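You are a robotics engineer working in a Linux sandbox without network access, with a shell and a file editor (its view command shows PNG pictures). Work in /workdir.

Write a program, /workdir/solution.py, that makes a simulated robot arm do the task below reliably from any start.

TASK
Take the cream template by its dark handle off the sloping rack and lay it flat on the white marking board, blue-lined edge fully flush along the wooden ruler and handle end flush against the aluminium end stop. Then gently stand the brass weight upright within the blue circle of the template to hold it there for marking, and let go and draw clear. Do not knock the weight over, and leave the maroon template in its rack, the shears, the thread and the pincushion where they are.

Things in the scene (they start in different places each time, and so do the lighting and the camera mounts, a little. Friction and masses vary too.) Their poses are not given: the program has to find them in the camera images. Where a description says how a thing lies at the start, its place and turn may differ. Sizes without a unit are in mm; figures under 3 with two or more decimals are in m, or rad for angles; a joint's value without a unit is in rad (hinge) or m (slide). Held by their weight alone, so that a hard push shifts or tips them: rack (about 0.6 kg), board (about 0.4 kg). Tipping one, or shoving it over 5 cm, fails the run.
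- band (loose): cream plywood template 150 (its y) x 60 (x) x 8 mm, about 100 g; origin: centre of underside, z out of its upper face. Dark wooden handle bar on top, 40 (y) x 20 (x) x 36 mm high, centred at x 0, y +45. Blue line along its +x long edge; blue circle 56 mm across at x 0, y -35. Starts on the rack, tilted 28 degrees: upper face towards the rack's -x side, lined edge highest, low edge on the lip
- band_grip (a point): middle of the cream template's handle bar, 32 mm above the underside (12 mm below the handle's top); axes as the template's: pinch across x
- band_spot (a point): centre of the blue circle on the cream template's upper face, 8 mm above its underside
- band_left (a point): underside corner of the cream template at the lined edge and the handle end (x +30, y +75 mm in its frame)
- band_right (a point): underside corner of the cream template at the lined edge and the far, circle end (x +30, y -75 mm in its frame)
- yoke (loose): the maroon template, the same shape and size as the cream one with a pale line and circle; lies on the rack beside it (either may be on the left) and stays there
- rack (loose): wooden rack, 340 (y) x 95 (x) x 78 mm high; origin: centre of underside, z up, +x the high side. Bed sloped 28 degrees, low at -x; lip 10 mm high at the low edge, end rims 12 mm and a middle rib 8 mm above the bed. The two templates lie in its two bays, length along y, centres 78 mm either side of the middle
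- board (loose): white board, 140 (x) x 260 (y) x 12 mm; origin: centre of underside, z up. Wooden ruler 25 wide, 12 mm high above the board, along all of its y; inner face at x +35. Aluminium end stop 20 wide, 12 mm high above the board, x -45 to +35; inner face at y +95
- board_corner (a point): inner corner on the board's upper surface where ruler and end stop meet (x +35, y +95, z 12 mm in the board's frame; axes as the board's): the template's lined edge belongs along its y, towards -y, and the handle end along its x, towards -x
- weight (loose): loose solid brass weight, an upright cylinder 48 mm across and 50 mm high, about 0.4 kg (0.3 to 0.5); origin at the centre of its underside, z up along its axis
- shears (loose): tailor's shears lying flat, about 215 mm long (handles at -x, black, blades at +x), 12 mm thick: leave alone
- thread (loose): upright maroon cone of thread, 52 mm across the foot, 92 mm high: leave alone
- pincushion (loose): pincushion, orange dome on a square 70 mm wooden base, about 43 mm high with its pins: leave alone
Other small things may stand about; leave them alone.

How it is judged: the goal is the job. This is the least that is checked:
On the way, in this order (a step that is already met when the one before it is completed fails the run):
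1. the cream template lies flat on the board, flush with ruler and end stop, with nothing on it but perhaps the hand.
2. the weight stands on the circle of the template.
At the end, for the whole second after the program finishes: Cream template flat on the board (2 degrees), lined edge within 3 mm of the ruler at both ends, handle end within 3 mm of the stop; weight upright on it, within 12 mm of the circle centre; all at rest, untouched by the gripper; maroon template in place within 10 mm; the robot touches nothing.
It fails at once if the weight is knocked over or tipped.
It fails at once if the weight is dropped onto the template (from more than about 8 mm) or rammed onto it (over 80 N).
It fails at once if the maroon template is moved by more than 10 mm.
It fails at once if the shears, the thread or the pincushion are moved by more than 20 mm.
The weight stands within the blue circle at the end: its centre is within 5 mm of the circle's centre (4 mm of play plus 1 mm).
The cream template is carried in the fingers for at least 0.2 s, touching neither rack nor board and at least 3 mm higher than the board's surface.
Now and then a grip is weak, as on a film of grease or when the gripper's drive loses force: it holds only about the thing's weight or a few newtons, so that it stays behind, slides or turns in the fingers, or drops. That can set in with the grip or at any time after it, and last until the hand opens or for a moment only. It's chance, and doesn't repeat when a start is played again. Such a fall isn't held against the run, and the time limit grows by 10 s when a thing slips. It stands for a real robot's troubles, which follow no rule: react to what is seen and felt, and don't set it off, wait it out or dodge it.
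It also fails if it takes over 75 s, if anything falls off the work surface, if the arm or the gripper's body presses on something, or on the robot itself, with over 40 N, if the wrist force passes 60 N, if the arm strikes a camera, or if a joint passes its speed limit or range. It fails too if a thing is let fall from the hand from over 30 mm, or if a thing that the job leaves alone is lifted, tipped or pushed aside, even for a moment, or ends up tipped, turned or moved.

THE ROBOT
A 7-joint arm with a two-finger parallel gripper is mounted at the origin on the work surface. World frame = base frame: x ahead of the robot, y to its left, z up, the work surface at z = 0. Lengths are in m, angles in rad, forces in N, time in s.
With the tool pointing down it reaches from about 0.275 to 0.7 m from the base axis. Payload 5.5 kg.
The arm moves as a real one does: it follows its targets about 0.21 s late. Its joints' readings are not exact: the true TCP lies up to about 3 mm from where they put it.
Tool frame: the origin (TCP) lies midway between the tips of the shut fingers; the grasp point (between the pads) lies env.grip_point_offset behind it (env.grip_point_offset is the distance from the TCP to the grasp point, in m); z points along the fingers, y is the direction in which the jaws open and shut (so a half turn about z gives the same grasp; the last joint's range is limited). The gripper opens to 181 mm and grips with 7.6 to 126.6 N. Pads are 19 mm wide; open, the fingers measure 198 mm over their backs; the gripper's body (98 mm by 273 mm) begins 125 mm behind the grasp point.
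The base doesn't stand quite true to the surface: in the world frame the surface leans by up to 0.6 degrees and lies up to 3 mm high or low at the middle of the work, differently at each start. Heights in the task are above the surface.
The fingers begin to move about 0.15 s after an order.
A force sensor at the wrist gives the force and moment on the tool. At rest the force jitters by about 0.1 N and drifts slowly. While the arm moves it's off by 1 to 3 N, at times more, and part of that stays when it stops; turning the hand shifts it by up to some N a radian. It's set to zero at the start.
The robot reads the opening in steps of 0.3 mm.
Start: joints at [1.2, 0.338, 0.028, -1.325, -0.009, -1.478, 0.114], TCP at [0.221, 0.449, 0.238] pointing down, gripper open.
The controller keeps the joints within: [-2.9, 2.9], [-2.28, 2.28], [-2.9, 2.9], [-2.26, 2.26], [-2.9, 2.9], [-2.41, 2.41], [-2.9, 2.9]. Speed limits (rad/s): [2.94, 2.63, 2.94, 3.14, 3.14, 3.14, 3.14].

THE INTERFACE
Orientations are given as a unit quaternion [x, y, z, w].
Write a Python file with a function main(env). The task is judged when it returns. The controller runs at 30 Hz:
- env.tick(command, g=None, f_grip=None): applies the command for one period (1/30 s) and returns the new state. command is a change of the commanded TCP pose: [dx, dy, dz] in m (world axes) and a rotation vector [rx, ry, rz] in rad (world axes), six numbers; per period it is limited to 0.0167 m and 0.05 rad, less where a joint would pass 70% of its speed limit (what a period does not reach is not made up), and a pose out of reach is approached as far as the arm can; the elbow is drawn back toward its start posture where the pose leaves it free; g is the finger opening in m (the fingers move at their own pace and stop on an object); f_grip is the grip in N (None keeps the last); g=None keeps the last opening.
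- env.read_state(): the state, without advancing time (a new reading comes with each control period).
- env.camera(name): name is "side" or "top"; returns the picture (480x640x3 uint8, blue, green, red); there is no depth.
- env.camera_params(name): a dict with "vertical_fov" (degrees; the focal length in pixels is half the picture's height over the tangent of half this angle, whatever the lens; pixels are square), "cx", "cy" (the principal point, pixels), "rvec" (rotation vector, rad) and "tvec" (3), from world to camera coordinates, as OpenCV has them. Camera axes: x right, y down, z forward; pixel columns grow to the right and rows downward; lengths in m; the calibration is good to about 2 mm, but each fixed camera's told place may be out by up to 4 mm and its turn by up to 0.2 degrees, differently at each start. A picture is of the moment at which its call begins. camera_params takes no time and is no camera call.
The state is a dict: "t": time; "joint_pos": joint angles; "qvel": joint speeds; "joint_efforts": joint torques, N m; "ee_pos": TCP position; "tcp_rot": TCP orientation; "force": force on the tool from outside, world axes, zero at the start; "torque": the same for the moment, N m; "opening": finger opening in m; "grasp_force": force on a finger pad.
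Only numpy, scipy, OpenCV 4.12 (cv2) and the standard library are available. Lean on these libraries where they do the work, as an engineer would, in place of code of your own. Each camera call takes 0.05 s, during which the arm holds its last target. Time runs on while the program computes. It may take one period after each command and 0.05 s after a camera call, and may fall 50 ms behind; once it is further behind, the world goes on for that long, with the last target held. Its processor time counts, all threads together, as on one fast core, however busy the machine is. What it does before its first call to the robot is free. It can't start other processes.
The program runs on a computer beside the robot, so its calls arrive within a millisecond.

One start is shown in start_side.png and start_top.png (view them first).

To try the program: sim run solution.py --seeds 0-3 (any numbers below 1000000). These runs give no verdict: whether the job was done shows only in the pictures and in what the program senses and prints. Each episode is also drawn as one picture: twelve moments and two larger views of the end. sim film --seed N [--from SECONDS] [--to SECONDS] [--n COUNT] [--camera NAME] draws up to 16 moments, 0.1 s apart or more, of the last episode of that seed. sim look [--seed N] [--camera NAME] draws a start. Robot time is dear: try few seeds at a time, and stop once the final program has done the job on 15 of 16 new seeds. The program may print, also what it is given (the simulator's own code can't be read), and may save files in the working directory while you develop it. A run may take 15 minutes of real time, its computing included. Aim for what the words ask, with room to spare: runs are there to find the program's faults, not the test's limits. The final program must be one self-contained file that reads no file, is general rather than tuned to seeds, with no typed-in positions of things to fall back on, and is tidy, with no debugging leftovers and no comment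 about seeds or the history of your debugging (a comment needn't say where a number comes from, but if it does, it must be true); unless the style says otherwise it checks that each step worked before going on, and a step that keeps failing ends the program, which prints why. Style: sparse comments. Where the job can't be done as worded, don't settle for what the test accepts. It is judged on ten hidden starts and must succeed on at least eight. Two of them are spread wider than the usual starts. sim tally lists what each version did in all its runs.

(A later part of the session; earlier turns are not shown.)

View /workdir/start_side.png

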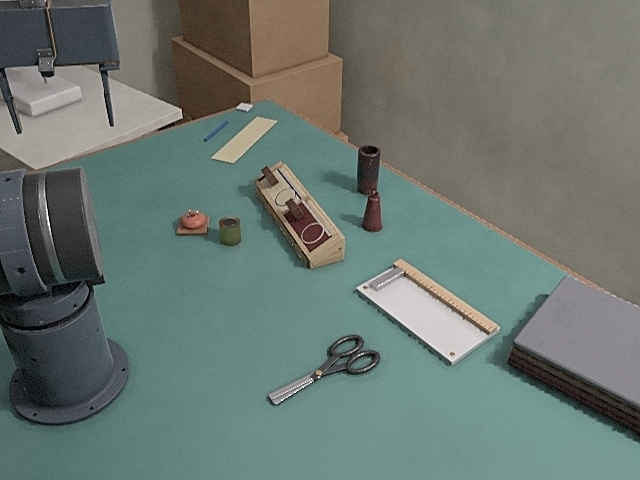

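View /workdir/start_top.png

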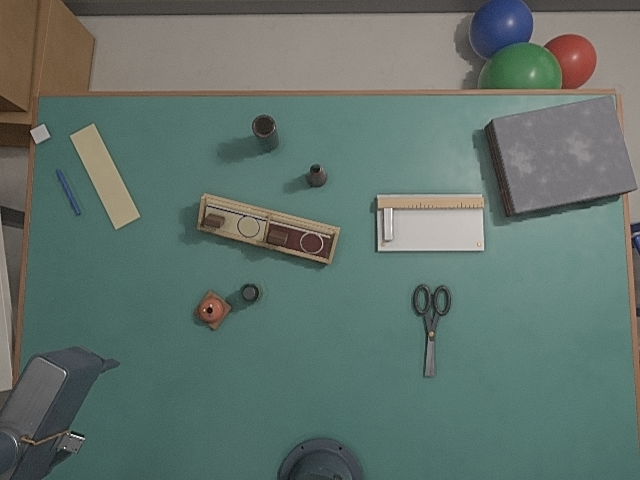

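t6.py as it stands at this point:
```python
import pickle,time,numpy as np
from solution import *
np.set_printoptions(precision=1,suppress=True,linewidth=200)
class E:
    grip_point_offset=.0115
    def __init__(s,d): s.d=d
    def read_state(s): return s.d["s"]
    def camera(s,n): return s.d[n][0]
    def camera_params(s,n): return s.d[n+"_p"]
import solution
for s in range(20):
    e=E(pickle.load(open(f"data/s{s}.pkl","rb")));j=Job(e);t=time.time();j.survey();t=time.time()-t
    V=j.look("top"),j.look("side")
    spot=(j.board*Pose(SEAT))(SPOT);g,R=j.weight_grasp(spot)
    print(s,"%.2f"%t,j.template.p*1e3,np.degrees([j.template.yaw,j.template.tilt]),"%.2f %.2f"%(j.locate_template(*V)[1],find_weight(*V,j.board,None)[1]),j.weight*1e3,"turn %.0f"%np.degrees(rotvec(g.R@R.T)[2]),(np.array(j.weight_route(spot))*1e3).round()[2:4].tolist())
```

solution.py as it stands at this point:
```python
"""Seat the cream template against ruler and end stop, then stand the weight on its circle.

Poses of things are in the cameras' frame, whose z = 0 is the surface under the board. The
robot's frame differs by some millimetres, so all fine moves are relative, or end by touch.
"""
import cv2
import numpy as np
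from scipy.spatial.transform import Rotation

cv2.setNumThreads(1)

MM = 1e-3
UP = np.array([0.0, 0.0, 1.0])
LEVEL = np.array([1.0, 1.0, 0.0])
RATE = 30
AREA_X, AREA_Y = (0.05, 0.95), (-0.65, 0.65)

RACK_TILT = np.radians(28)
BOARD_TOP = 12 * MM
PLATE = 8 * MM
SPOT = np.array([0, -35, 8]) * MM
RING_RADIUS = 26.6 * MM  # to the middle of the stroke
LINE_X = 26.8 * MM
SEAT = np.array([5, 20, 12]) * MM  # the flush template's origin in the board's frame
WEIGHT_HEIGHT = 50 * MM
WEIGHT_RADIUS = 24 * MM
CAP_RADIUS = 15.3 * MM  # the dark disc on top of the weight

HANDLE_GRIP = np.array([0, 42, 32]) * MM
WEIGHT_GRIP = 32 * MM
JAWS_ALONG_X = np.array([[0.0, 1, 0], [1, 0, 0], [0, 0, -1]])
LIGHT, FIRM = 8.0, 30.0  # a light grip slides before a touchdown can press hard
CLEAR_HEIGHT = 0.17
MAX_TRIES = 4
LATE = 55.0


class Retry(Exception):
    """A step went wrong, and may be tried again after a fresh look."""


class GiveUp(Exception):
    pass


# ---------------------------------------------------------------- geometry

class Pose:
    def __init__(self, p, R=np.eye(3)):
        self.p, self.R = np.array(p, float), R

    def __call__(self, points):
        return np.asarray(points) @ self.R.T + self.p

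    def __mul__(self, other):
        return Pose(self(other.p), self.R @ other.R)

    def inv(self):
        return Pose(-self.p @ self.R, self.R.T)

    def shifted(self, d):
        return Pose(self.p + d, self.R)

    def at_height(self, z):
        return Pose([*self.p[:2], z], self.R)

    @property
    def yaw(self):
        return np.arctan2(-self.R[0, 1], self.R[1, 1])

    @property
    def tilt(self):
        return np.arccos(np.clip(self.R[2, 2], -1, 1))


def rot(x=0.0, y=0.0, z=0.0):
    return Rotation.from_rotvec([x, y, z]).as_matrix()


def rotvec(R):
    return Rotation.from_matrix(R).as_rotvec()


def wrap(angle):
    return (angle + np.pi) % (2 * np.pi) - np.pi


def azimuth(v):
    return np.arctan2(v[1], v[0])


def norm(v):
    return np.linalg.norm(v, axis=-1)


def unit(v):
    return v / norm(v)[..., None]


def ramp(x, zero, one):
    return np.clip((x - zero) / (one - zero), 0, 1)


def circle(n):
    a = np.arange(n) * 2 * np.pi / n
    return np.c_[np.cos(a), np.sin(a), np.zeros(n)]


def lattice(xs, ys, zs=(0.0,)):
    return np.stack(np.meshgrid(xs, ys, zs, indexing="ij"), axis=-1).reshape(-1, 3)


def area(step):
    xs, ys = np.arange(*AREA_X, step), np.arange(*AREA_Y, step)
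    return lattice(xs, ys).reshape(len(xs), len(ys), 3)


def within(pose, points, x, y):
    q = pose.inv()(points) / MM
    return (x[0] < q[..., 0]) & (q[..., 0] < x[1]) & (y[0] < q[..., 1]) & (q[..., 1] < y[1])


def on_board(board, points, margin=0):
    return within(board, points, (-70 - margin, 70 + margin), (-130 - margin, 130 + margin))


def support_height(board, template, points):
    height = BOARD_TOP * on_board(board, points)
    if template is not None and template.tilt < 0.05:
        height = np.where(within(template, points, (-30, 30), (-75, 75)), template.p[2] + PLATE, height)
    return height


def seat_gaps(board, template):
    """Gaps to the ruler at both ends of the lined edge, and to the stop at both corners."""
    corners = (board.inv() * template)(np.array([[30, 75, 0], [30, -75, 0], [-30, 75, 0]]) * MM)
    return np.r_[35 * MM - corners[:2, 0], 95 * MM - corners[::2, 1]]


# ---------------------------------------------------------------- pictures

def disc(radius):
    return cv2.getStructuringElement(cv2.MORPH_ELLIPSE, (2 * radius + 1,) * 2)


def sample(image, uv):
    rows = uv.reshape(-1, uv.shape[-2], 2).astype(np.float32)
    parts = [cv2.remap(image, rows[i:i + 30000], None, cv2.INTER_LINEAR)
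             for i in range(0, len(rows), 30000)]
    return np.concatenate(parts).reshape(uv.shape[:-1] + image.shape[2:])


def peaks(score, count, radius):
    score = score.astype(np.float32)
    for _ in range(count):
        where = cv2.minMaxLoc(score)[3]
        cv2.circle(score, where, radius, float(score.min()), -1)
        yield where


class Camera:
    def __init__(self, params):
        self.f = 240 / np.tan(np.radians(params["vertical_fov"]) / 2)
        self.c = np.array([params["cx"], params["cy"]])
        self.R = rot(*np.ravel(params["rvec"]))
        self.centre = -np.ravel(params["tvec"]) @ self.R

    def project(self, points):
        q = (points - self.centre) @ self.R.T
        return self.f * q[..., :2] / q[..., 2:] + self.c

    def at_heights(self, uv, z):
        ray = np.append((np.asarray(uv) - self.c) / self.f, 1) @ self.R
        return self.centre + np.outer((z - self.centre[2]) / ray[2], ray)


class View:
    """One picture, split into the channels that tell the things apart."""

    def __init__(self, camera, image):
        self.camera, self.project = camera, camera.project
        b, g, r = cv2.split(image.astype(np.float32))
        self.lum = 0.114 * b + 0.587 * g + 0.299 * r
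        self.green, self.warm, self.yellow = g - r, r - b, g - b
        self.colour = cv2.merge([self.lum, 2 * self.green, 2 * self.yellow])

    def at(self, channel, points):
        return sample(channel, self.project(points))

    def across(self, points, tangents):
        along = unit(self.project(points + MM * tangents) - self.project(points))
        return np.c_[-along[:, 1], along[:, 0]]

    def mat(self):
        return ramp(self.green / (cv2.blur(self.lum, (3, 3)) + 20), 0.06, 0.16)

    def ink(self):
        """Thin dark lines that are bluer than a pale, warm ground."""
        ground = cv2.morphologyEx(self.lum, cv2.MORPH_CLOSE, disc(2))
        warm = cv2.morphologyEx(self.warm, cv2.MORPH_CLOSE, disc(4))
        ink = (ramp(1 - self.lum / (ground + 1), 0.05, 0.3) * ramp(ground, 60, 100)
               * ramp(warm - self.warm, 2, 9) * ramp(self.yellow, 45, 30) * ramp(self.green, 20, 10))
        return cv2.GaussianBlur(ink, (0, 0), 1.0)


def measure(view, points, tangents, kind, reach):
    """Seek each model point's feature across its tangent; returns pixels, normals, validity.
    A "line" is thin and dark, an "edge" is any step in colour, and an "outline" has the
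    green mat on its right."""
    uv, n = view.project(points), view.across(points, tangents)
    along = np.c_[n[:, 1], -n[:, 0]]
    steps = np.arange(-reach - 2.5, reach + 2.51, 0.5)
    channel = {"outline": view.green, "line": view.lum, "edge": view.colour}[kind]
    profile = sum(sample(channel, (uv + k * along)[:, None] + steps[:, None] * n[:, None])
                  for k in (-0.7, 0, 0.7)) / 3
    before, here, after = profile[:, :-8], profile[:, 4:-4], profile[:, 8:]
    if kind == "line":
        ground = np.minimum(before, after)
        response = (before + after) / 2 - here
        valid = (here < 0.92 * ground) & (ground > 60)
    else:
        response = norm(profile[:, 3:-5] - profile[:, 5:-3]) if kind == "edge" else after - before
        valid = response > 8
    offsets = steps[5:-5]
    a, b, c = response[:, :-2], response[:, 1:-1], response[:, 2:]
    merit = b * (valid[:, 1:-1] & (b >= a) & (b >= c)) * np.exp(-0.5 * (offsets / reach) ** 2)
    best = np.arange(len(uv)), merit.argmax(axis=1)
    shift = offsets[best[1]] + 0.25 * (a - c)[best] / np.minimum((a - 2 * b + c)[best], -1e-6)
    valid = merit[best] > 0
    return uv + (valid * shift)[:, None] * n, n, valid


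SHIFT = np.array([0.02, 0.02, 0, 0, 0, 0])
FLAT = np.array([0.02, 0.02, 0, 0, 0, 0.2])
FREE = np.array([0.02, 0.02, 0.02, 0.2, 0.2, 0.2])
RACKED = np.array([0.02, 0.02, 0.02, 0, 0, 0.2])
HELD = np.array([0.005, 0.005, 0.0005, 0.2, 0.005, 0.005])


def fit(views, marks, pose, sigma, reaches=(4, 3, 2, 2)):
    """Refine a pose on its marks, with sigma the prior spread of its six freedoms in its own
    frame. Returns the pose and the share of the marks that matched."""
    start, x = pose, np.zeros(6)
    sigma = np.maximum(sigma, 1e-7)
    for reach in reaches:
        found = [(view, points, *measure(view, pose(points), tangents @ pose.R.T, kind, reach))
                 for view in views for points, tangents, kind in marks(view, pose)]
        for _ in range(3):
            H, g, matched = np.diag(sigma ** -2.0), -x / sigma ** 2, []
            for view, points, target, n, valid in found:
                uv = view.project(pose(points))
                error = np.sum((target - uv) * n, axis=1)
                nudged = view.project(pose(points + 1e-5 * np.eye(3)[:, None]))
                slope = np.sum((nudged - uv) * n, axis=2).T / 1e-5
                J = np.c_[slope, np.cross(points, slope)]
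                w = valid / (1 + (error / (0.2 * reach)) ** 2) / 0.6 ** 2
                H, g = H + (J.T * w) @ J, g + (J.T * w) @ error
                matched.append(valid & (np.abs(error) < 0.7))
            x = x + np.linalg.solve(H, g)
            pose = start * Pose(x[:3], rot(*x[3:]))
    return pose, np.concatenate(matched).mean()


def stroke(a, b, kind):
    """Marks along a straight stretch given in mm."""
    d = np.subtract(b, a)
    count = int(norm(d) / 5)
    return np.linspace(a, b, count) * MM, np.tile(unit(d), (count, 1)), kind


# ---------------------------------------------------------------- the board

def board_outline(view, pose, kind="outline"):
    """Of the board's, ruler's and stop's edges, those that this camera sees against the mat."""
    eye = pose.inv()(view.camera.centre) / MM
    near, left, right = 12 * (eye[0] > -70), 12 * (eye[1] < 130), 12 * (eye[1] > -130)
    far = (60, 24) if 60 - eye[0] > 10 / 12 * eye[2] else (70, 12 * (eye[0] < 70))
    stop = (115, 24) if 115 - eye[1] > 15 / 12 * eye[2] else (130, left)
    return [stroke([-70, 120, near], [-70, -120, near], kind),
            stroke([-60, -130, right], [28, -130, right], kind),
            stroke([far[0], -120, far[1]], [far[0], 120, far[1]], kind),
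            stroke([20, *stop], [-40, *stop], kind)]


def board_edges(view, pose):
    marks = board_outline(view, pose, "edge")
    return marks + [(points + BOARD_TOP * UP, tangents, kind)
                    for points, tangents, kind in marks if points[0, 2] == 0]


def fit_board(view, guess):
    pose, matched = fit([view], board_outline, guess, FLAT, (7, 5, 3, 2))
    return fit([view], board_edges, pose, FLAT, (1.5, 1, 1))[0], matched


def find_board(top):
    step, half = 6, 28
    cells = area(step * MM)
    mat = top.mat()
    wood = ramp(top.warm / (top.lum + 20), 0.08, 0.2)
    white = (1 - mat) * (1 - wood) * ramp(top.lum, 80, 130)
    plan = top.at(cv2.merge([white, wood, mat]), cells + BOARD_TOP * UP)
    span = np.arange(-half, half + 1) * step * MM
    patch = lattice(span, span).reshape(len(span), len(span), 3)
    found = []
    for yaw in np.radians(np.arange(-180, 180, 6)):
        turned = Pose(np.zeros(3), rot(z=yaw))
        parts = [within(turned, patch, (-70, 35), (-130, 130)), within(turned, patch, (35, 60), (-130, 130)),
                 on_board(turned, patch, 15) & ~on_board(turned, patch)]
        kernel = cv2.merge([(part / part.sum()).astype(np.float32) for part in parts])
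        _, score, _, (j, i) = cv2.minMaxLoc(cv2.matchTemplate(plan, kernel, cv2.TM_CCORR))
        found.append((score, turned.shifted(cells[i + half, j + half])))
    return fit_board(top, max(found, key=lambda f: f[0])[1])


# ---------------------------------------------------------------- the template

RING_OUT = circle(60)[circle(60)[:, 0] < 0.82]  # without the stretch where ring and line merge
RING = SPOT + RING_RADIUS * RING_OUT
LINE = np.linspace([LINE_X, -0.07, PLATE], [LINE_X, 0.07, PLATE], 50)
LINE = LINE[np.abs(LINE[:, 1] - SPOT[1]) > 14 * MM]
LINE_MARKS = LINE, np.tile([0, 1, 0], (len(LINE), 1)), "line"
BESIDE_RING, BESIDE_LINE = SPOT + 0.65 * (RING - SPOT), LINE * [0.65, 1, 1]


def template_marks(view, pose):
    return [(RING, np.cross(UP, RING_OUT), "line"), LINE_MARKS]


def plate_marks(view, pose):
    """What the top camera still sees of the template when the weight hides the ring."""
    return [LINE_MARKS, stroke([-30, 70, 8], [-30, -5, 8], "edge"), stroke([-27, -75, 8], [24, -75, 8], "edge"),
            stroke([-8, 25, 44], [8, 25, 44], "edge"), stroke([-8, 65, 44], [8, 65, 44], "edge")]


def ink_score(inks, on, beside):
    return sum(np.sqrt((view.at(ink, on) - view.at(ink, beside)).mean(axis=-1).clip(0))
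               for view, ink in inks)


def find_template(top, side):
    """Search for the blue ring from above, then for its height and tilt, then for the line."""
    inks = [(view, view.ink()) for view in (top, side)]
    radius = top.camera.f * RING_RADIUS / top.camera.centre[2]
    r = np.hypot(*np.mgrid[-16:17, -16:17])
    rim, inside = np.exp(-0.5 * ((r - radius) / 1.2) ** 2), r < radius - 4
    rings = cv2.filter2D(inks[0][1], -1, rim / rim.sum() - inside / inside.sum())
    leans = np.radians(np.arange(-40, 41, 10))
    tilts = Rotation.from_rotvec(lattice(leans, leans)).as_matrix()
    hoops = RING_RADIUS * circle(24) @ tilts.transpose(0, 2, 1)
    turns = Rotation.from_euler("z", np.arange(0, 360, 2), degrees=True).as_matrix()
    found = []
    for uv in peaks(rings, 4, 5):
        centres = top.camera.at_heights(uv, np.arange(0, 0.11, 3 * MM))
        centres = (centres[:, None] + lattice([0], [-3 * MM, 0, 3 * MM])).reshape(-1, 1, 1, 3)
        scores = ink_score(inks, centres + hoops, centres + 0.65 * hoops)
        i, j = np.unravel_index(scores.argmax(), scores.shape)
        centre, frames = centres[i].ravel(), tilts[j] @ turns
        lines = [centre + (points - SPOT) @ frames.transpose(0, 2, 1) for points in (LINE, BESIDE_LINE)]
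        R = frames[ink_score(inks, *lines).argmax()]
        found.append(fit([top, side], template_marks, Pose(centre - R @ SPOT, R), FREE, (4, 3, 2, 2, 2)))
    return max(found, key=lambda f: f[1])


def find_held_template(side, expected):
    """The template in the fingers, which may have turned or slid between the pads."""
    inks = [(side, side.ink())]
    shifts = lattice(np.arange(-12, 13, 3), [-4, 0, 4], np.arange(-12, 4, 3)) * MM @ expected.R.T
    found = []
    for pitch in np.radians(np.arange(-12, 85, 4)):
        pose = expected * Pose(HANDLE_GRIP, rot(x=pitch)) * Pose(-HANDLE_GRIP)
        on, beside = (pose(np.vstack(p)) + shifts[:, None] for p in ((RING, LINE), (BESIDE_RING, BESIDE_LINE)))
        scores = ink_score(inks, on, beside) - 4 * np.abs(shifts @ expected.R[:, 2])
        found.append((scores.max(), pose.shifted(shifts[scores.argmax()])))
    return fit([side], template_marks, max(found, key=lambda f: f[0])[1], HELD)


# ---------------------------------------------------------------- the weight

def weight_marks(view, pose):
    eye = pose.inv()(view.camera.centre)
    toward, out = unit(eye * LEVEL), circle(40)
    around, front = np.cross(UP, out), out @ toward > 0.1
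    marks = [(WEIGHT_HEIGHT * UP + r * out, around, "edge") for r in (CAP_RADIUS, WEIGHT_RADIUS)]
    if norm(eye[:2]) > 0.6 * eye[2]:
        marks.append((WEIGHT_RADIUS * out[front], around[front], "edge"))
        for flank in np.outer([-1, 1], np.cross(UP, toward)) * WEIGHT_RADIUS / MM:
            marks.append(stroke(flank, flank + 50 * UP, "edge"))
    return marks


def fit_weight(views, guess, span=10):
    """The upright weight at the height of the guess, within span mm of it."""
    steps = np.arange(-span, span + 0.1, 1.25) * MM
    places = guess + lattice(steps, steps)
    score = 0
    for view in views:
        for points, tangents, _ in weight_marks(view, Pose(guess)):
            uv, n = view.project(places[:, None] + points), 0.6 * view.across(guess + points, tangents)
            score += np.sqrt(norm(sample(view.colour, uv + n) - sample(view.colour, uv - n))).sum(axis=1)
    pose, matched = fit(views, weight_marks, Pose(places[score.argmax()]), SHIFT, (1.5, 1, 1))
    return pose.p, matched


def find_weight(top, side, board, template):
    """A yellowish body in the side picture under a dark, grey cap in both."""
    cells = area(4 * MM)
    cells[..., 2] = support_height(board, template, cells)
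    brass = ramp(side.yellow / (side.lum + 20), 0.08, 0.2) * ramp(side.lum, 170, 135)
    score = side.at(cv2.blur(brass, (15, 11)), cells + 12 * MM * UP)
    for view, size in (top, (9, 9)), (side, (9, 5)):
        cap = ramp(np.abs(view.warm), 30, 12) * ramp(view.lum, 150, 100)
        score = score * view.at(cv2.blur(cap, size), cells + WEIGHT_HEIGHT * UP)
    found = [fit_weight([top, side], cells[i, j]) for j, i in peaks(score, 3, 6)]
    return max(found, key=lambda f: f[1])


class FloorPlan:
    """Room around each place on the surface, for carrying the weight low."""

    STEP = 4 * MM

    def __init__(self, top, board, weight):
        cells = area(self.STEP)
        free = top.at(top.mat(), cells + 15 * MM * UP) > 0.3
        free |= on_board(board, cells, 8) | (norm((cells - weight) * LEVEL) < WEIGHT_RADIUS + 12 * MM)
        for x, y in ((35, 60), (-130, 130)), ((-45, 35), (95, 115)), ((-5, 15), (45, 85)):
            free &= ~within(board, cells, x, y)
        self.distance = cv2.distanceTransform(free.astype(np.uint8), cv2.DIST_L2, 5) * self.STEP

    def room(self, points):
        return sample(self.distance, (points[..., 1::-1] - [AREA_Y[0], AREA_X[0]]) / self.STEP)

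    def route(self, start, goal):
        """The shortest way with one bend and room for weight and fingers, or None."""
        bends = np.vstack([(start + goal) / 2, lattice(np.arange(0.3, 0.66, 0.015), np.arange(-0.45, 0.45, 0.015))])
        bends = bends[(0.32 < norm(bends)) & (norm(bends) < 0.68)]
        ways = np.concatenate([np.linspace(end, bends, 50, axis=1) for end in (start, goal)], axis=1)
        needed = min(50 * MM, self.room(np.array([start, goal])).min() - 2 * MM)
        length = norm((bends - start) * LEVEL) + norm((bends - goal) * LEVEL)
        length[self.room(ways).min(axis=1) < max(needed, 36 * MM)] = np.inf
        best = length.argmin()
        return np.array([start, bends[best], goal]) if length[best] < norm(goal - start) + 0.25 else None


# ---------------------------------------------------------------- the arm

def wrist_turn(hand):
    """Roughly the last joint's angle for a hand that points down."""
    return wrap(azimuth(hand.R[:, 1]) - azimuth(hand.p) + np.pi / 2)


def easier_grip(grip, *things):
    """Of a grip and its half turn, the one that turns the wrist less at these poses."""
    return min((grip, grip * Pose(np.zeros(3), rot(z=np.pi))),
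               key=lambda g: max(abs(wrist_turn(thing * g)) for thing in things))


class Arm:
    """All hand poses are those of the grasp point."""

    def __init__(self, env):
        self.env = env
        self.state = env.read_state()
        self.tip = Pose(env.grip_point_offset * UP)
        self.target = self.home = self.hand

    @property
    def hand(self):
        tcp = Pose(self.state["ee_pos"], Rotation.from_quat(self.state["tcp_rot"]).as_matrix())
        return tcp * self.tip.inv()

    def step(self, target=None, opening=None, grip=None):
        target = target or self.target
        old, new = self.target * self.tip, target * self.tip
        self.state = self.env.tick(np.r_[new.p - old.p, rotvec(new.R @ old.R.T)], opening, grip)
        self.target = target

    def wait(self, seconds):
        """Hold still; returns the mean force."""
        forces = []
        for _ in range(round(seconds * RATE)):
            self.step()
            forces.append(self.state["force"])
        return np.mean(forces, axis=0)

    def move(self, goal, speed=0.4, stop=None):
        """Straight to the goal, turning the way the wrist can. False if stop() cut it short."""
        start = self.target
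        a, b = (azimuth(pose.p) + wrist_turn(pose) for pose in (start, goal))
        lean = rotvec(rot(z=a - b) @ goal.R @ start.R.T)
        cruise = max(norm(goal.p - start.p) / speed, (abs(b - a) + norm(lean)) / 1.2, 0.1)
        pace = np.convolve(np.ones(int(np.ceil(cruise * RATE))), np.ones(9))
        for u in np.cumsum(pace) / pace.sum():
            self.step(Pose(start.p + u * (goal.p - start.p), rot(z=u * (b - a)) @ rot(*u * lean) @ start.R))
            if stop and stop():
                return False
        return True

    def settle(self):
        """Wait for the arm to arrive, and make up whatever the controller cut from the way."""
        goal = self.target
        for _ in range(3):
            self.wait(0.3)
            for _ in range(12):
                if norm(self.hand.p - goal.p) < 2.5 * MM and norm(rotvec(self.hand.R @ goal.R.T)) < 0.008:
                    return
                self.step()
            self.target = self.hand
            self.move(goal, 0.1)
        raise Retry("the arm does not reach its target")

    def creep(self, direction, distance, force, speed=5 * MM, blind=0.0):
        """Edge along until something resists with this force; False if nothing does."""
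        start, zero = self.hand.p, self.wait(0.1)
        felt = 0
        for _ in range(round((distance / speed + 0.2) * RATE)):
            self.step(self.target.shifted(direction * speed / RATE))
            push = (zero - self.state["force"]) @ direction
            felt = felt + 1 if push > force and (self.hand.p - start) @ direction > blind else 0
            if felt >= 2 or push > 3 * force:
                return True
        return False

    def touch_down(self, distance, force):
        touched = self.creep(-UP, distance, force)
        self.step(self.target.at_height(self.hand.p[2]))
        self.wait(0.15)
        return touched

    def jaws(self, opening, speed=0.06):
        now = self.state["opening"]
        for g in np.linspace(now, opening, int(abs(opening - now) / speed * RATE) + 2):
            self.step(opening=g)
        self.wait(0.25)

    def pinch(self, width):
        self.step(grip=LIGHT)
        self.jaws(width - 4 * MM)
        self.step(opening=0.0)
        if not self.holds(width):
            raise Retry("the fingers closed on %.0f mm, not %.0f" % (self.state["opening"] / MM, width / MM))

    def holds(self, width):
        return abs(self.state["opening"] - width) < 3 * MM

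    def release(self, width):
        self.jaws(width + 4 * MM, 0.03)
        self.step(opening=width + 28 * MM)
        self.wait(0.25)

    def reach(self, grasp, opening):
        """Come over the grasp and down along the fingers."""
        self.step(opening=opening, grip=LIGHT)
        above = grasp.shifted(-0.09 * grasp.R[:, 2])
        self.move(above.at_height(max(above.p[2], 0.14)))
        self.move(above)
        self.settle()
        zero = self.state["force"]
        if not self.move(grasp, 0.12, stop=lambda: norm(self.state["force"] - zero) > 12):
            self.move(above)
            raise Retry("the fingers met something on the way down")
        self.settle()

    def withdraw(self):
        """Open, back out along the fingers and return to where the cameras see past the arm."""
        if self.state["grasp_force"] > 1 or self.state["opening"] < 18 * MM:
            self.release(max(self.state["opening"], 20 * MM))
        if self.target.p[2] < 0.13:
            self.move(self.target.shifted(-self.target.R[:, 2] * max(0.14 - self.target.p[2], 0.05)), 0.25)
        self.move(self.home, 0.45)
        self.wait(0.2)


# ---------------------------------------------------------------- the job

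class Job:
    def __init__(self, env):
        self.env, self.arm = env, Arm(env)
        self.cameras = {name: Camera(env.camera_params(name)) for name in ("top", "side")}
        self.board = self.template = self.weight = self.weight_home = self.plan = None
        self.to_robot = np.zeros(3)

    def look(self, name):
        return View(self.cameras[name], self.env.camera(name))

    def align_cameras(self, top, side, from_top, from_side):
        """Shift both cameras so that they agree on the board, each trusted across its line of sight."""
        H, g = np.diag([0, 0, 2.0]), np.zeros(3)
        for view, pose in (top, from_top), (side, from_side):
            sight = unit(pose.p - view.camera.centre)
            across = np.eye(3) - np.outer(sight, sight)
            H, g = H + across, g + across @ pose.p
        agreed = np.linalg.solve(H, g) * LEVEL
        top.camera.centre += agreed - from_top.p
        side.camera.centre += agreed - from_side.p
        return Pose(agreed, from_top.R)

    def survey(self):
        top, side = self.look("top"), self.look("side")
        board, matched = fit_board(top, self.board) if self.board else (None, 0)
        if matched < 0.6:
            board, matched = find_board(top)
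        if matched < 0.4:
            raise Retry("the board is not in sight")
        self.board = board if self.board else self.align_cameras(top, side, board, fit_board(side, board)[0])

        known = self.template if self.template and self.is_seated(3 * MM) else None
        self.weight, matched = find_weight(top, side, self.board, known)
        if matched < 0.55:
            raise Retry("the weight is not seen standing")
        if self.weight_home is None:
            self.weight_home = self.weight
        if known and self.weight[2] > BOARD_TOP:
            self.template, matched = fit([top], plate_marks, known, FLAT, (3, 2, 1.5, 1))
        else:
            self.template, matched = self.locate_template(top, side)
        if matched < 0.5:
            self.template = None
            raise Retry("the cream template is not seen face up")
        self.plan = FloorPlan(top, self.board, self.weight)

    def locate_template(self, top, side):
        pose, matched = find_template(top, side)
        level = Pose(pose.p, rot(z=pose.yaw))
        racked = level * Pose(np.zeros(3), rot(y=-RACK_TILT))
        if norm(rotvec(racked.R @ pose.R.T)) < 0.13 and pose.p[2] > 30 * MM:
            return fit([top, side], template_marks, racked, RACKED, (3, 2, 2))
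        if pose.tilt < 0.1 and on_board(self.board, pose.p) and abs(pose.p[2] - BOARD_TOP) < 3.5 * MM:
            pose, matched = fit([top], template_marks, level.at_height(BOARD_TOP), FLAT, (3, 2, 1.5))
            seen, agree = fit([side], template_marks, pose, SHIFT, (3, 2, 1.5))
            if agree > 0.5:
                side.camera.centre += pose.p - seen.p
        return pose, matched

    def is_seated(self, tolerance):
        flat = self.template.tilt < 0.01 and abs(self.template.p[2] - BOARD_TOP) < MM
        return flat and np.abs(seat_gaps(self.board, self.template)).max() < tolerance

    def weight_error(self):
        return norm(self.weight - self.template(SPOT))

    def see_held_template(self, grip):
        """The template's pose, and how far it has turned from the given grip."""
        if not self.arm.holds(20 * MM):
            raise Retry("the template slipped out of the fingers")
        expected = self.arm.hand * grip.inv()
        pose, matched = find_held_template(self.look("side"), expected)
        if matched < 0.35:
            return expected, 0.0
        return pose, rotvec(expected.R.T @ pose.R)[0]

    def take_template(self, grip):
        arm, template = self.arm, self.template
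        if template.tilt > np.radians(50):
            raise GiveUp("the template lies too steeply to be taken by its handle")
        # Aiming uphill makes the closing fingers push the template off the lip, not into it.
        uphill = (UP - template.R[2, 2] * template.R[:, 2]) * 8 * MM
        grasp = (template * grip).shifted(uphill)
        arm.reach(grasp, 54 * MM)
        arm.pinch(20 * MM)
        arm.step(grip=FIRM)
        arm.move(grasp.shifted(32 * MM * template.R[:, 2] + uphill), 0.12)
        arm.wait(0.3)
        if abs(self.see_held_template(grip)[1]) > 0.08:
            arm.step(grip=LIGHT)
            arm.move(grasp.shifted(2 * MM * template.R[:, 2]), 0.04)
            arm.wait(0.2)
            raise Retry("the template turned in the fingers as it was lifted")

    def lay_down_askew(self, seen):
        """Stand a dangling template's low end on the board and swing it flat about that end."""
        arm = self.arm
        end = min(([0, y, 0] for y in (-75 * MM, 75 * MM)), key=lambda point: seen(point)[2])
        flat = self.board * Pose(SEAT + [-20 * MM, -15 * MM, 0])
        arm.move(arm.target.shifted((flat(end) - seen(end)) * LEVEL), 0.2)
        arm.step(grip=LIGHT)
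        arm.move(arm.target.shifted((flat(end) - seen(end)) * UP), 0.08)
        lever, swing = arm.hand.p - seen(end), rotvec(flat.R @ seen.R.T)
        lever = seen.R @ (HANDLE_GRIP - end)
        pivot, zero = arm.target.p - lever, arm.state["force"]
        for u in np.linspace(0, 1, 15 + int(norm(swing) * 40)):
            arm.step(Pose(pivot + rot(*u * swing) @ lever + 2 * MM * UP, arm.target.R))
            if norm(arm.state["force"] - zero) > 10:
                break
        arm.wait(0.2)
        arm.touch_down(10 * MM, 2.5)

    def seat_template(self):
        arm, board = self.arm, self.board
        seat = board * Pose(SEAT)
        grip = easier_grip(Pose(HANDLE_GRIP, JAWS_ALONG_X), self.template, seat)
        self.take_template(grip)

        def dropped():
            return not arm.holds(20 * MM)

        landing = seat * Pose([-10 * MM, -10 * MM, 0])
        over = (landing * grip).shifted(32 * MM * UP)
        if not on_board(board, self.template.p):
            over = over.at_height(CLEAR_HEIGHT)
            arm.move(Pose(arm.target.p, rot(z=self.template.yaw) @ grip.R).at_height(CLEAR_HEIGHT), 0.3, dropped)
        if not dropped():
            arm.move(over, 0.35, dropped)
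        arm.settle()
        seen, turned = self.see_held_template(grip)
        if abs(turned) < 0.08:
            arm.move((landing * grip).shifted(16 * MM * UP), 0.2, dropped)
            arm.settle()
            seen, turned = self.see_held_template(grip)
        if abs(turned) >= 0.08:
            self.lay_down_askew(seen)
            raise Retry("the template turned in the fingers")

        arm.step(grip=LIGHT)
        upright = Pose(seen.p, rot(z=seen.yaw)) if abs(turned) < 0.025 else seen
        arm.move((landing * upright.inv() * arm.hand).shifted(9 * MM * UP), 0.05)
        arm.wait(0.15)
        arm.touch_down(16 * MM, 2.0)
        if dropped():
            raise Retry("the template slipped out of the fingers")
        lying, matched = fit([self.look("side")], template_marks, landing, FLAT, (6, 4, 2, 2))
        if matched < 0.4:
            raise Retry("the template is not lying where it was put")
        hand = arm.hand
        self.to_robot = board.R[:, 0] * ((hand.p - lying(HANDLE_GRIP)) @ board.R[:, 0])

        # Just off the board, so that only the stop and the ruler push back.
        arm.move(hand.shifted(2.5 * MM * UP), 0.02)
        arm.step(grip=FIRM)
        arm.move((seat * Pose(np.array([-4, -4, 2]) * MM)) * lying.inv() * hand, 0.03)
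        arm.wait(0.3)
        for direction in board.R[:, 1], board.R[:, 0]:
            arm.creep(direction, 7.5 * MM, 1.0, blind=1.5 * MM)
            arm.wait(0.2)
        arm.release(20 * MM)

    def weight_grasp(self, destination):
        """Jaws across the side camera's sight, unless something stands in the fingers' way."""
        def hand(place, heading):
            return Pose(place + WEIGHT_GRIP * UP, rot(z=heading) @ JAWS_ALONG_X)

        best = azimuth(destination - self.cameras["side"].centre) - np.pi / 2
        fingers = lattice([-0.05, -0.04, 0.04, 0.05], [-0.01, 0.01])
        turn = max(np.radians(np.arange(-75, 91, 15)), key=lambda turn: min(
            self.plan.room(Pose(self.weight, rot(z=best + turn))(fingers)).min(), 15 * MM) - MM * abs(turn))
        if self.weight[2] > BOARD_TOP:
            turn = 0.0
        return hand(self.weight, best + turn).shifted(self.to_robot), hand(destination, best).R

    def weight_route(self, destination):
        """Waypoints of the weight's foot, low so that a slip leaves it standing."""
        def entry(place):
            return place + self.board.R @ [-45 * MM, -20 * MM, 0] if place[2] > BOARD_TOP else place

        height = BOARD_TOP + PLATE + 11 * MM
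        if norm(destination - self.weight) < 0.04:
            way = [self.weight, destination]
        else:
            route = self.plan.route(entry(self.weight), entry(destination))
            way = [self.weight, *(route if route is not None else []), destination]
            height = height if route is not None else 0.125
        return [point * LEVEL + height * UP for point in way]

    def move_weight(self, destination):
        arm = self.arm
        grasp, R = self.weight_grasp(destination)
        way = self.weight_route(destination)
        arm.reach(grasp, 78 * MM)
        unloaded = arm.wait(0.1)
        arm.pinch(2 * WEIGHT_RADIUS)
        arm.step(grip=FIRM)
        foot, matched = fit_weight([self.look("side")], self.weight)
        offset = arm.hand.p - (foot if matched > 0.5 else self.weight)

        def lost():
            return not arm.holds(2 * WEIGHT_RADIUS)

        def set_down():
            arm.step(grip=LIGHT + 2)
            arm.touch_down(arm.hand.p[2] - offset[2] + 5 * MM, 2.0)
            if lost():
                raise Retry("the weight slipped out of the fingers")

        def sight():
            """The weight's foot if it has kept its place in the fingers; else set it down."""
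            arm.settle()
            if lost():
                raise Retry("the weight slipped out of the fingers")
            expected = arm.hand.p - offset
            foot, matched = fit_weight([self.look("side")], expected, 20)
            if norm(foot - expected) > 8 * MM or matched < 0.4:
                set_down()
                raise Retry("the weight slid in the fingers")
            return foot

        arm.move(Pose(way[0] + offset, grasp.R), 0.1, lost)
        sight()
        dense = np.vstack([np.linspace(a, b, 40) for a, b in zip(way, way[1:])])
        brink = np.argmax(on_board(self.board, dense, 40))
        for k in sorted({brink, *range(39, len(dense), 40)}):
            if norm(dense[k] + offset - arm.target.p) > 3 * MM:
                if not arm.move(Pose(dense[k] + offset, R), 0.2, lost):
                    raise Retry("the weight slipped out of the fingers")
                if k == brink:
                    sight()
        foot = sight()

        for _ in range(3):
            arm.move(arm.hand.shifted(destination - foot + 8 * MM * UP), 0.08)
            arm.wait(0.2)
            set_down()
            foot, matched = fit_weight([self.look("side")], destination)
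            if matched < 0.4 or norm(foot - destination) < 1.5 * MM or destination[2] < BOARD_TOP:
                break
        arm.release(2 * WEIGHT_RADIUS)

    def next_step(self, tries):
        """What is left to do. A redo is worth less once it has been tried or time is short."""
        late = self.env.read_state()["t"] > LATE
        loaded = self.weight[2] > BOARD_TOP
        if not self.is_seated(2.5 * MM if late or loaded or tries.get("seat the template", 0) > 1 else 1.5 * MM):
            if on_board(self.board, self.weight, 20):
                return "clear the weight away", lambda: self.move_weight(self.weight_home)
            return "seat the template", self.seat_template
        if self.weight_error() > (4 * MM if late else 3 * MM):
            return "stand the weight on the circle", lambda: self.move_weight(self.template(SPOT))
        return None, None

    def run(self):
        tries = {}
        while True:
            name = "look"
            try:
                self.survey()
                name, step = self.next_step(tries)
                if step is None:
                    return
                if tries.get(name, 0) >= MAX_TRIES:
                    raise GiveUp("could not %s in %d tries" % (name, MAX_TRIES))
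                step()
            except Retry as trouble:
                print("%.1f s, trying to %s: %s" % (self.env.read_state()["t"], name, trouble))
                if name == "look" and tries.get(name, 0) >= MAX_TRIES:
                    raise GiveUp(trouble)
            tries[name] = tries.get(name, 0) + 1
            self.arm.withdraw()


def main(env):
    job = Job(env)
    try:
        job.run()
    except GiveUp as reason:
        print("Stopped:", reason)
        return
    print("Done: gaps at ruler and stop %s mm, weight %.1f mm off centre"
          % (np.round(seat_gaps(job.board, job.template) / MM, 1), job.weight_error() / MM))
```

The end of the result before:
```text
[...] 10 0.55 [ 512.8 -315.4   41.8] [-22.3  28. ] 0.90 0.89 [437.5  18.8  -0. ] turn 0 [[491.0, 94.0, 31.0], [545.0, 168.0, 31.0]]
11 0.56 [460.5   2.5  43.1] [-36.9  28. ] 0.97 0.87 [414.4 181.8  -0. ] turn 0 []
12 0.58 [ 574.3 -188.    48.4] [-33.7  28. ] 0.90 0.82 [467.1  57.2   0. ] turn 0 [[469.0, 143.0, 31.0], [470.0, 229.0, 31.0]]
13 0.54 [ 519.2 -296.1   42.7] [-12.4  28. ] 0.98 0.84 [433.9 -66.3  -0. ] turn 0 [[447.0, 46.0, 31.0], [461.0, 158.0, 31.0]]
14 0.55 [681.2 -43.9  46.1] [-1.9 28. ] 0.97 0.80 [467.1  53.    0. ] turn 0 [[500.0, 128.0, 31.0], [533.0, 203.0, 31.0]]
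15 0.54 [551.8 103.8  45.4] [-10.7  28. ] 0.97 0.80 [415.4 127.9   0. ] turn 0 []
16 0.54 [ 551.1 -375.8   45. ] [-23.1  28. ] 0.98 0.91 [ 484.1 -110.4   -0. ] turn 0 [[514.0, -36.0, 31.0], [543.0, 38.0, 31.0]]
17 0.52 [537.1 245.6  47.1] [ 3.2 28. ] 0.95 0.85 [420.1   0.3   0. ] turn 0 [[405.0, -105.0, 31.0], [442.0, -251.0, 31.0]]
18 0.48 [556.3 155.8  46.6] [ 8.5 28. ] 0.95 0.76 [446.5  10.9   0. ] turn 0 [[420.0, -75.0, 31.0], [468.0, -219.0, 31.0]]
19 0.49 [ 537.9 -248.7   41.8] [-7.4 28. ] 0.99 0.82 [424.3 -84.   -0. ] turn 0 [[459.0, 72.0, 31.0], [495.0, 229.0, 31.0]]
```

```bash
cd /workdir; python3 - <<'E'
s=open("solution.py").read()
a=s.index("    def route(self, start, goal):");b=s.index("# ---------------------------------------------------------------- the arm")
s=s[:a]+'''    def route(self, start, goal):
        """The corners of a short way with room for weight and fingers, or None."""
        cells = area(2 * self.STEP)
        cost = 1 + 30 * ramp(self.room(cells), 58 * MM, 20 * MM) ** 2 + 30 * (norm(cells) < 0.3)
        cells, cost, ids = cells.reshape(-1, 3), cost.ravel(), np.arange(cost.size).reshape(cost.shape)
        a, b = np.hstack([(p.ravel(), q.ravel()) for p, q in (
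            (ids[1:], ids[:-1]), (ids[:, 1:], ids[:, :-1]), (ids[1:, 1:], ids[:-1, :-1]), (ids[1:, :-1], ids[:-1, 1:]))])
        graph = csr_matrix(((cost[a] + cost[b]) * norm(cells[a] - cells[b]), (a, b)), (len(cells),) * 2)
        node, last = (norm(cells - end).argmin() for end in (start, goal))
        toward = dijkstra(graph, directed=False, indices=last, return_predecessors=True)[1]
        way = [start]
        while node != last:
            node = toward[node]
            way.append(cells[node])
        way = np.array(way + [goal]) * LEVEL
        room = self.room(way)
        if room.min() < 36 * MM or norm(np.diff(way, axis=0)).sum() > 0.9:
            return None
        corners = [0]
        while corners[-1] < len(way) - 1:
            i = corners[-1]
            corners.append(max(j for j in range(i + 1, len(way)) if j == i + 1 or self.room(
                np.linspace(way[i], way[j], 60)).min() > min(room[i:j + 1].min() - 3 * MM, 50 * MM)))
        return way[corners]


'''+s[b:]
s=s.replace("from scipy.spatial","from scipy.sparse import csr_matrix\nfrom scipy.sparse.csgraph import dijkstra\nfrom scipy.spatial")
open("solution.py","w").write(s)
E
sed -i 's/\[2:4\].tolist()/[1:-1,:2].tolist()/' t6.py; python3 t6.py | cut -d' ' -f1,2,15- | sed 's/.*turn/turn/'; cat solution.py dbg_tail.py > dbg.py; time sim run dbg.py --seeds 0-1
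```

```text
turn 0 [[485.0, -142.0], [616.0, -207.0]]
turn 0 [[502.0, -143.0], [497.0, 241.0]]
turn 0 [[483.0, -34.0], [466.0, -194.0], [500.0, -297.0]]
turn 0 [[412.0, 102.0], [503.0, 228.0]]
turn 0 [[409.0, 128.0], [564.0, 186.0]]
turn 0 [[430.0, -94.0], [530.0, -162.0], [600.0, -265.0]]
turn 0 [[451.0, 59.0], [461.0, 223.0]]
turn 0 [[442.0, -17.0], [467.0, 243.0]]
turn 0 [[412.0, 134.0], [394.0, -90.0], [616.0, -260.0]]
turn 0 [[434.0, -47.0], [558.0, 192.0]]
turn 0 [[437.0, 19.0], [545.0, 168.0]]
turn 0 [[414.0, 182.0], [314.0, -58.0], [522.0, -266.0], [528.0, -266.0]]
turn 0 [[467.0, 57.0], [470.0, 229.0]]
turn 0 [[434.0, -66.0], [461.0, 158.0]]
turn 0 [[467.0, 53.0], [533.0, 203.0]]
turn 0 [[415.0, 128.0], [458.0, -186.0], [482.0, -226.0], [493.0, -284.0]]
turn 0 [[484.0, -110.0], [543.0, 38.0]]
turn 0 [[420.0, 0.0], [402.0, -146.0], [442.0, -251.0]]
turn 0 [[446.0, 11.0], [426.0, -114.0], [468.0, -219.0]]
turn 0 [[424.0, -84.0], [495.0, 229.0]]
seed 0: ran (65.82 s, 1.67 s of it while the program computed)
  peaks (forces smoothed over 0.04 s; joint_speed as a share of its limit): {'wrist_N': 35.64, 'joint_speed': 0.64}
  printed:
      0.0 survey board [ 652.8 -168.1   -0. ] 5.6 tmpl [605.9 274.3  46.8] tilt 28.0 gaps [  24.2   -0.4 -428.2 -419.6] w [ 485.1 -141.9    0. ] err 405.4
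      7.3 find_held_template [ 0.7  2.1 -2.9] [ 2.7  0.1 -0.2] m 0.84
      10.9 find_held_template [ 1.9  0.7 -0.1] [ 2.2  0.1 -0.1] m 0.75
      12.2 find_held_template [ 1.3  1.1 -0. ] [ 2.3  0.1 -0.1] m 0.80
      14.7 creep [-0. -0. -1.] True F [ 0.4 -5.6  2.5]
      FORCE seat_template.move 15.56 [-4.1 -1.  22.2]
      FORCE g.creep 16.59 [ 0.5 -5.9 26.6]
      17.1 creep [-0.1  1.  -0. ] True F [  0.2 -11.7  30.7]
      FORCE g.creep 17.62 [  0.5 -10.4  19.8]
      18.2 creep [1.  0.1 0. ] True F [-3.8 -7.1 12.9]
      22.4 survey board [ 653.8 -167.8    0. ] 5.7 tmpl [ 647.1 -154.    12. ] tilt 0.0 gaps [21.5 -0.2  2.  10.7] w [ 485.2 -141.9    0. ] err 177.5
      29.0 find_held_template [ 2.4  0.4 -0. ] [ 0.7  0.1 -0. ] m 0.75
      29.8 find_held_template [2.1 0.9 0. ] [ 1.   0.1 -0. ] m 0.80
      30.5 find_held_template [ 2.1  1.  -0. ] [ 1.  0. -0.] m 0.80
      33.2 creep [-0. -0. -1.] True F [-1.2 -3.   8.7]
      FORCE seat_template.move 33.93 [-5.7 -0.5 22.6]
      FORCE g.creep 34.97 [ 0.3 -6.2 31. ]
      35.5 creep [-0.1  1.  -0. ] True F [  1.2 -11.8  30.6]
      FORCE g.creep 36.0 [ -0.4 -13.8  33. ]
      36.7 creep [1.  0.1 0. ] True F [-4.2 -6.6 18.4]
      40.8 survey board [ 655.  -167.8    0. ] 6.0 tmpl [ 649.2 -152.5   12. ] tilt 0.0 gaps [18.9 -0.1  1.1  8.7] w [ 484.9 -142.3    0. ] err 179.1
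    47.5 s, trying to seat the template: the template slipped out of the fingers
      51.9 survey board [ 655.7 -167.6    0. ] 6.3 tmpl [ 649.6 -150.5   20.3] tilt 10.3 gaps [19.5 -0.2  0.1  7. ] w [ 484.6 -142.2    0. ] err 179.5
      58.7 find_held_template [-12.5  -8.3   3.1] [-9.7  0.1 -0. ] m 0.53
    60.1 s, trying to seat the template: the template turned in the fingers as it was lifted
      64.1 survey board [ 655.7 -167.6    0. ] 6.3 tmpl [ 648.7 -151.7   12. ] tilt 0.0 gaps [19.4  1.5  0.4  7.5] w [ 484.7 -142.1    0. ] err 178.5
    Stopped: could not seat the template in 4 tries
      key aeab2762 to_robot [-14.   -1.4  -0. ]
seed 1: ran (75.67 s, 1.45 s of it while the program computed)
  peaks (forces smoothed over 0.04 s; joint_speed as a share of its limit): {'wrist_N': 41.3, 'joint_speed': 0.64}
  printed:
      0.0 survey board [538.5 274.6  -0. ] -2.1 tmpl [ 632.9 -192.4   44. ] tilt 28.0 gaps [-100.1 -105.9  482.2  484.4] w [ 502.3 -142.6    0. ] err 161.0
      6.6 find_held_template [-4.   0.1 -0. ] [ 0.4  0.1 -0.1] m 0.91
      9.5 find_held_template [-5.8 -5.7 -0. ] [0.1 0.  0. ] m 0.79
      10.7 find_held_template [-2.9 -0.5 -3. ] [ 0.4 -0.1 -0. ] m 0.91
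      13.3 creep [-0. -0. -1.] True F [-0.2  1.7  6.3]
      FORCE run.seat_template 13.98 [-2.6  3.6 30.4]
      16.6 creep [0. 1. 0.] False F [-0.6 -3.5 16.4]
      17.7 creep [ 1. -0.  0.] True F [-3.  -5.  18.9]
      20.6 survey board [539.3 275.5   0. ] -2.4 tmpl [543.4 295.4  12. ] tilt 0.0 gaps [ 1.8  1.5 -0.1 -0. ] w [ 502.3 -142.6    0. ] err 405.5
      26.0 find_held_template [-2.3  0.2  0. ] [-0. -0.  0.] m 0.91
      26.8 find_held_template [-2.2  0.5  0. ] [-0. -0.  0.] m 0.89
      27.5 find_held_template [ 0.4  4.7 -3. ] [ 0.3 -0.1 -0. ] m 0.90
      30.8 creep [-0. -0. -1.] True F [0.6 0.6 5.2]
      FORCE run.seat_template 31.41 [ 1.1  1.  24.1]
      33.4 creep [0. 1. 0.] True F [ 0.1 -3.9 15.5]
      34.7 creep [ 1. -0.  0.] True F [-1.4 -3.  16.8]
      37.6 survey board [539.3 275.5   0. ] -2.4 tmpl [543.1 294.2  12. ] tilt 0.0 gaps [1.3 2.6 1.4 0.9] w [ 502.8 -142.8    0. ] err 404.4
      43.1 find_held_template [-4.9 -2.6  0. ] [ 2.9 -0.  -0.1] m 0.92
      43.8 find_held_template [-2.6  1.6 -2.9] [ 2.8 -0.  -0. ] m 0.88
      44.5 find_held_template [-4.6 -2.4 -0. ] [ 2.8 -0.  -0.1] m 0.90
      46.7 creep [-0. -0. -1.] True F [ 1.9 -0.3  6.1]
      FORCE run.seat_template 47.32 [ 2.2 -2.3 25.5]
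      48.4 creep [0. 1. 0.] True F [-2.2 -1.8 16.2]
      50.1 creep [ 1. -0.  0.] True F [-2.7 -0.  16. ]
      53.0 survey board [539.3 275.5   0. ] -2.4 tmpl [544.7 294.4  12. ] tilt 0.0 gaps [0.1 0.7 1.  0.7] w [ 502.7 -142.8    0. ] err 404.8
      58.4 weight [-1.1  1.7 -0. ] m 0.92
      59.4 weight [ 0.3 -0.1 -0. ] m 0.92
      61.3 weight [-0.8 -1.5 -0. ] m 0.91
      63.1 weight [-1.3 -2.7 -0. ] m 0.89
      65.7 creep [-0. -0. -1.] True F [-0.9 -0.1  5.5]
      65.9 weight [ 1.6  1.8 -0. ] m 0.73
      68.4 creep [-0. -0. -1.] True F [-1.1  0.2  6.3]
      68.6 weight [-1.7 -2.3 -0. ] m 0.75
      71.1 creep [-0. -0. -1.] True F [ 0.1 -0.7  3.6]
      71.3 weight [ 1.9  3.2 -0. ] m 0.80
      74.1 survey board [539.3 275.5   0. ] -2.4 tmpl [544.6 294.2  12. ] tilt 0.0 gaps [0.4 0.5 1.1 1. ] w [544.8 261.9  20. ] err 3.1
    Done: gaps at ruler and stop [0.4 0.5 1.1 1. ] mm, weight 3.1 mm off centre
      key 43dcf876 to_robot [ 2.1 -0.1  0. ]
seed 0 drawn, picture: /workdir/pics/film_25_0.png
seed 1 drawn, picture: /workdir/pics/film_25_1.png
2 run

real	1m20.916s
user	0m0.025s
sys	0m0.005s
```

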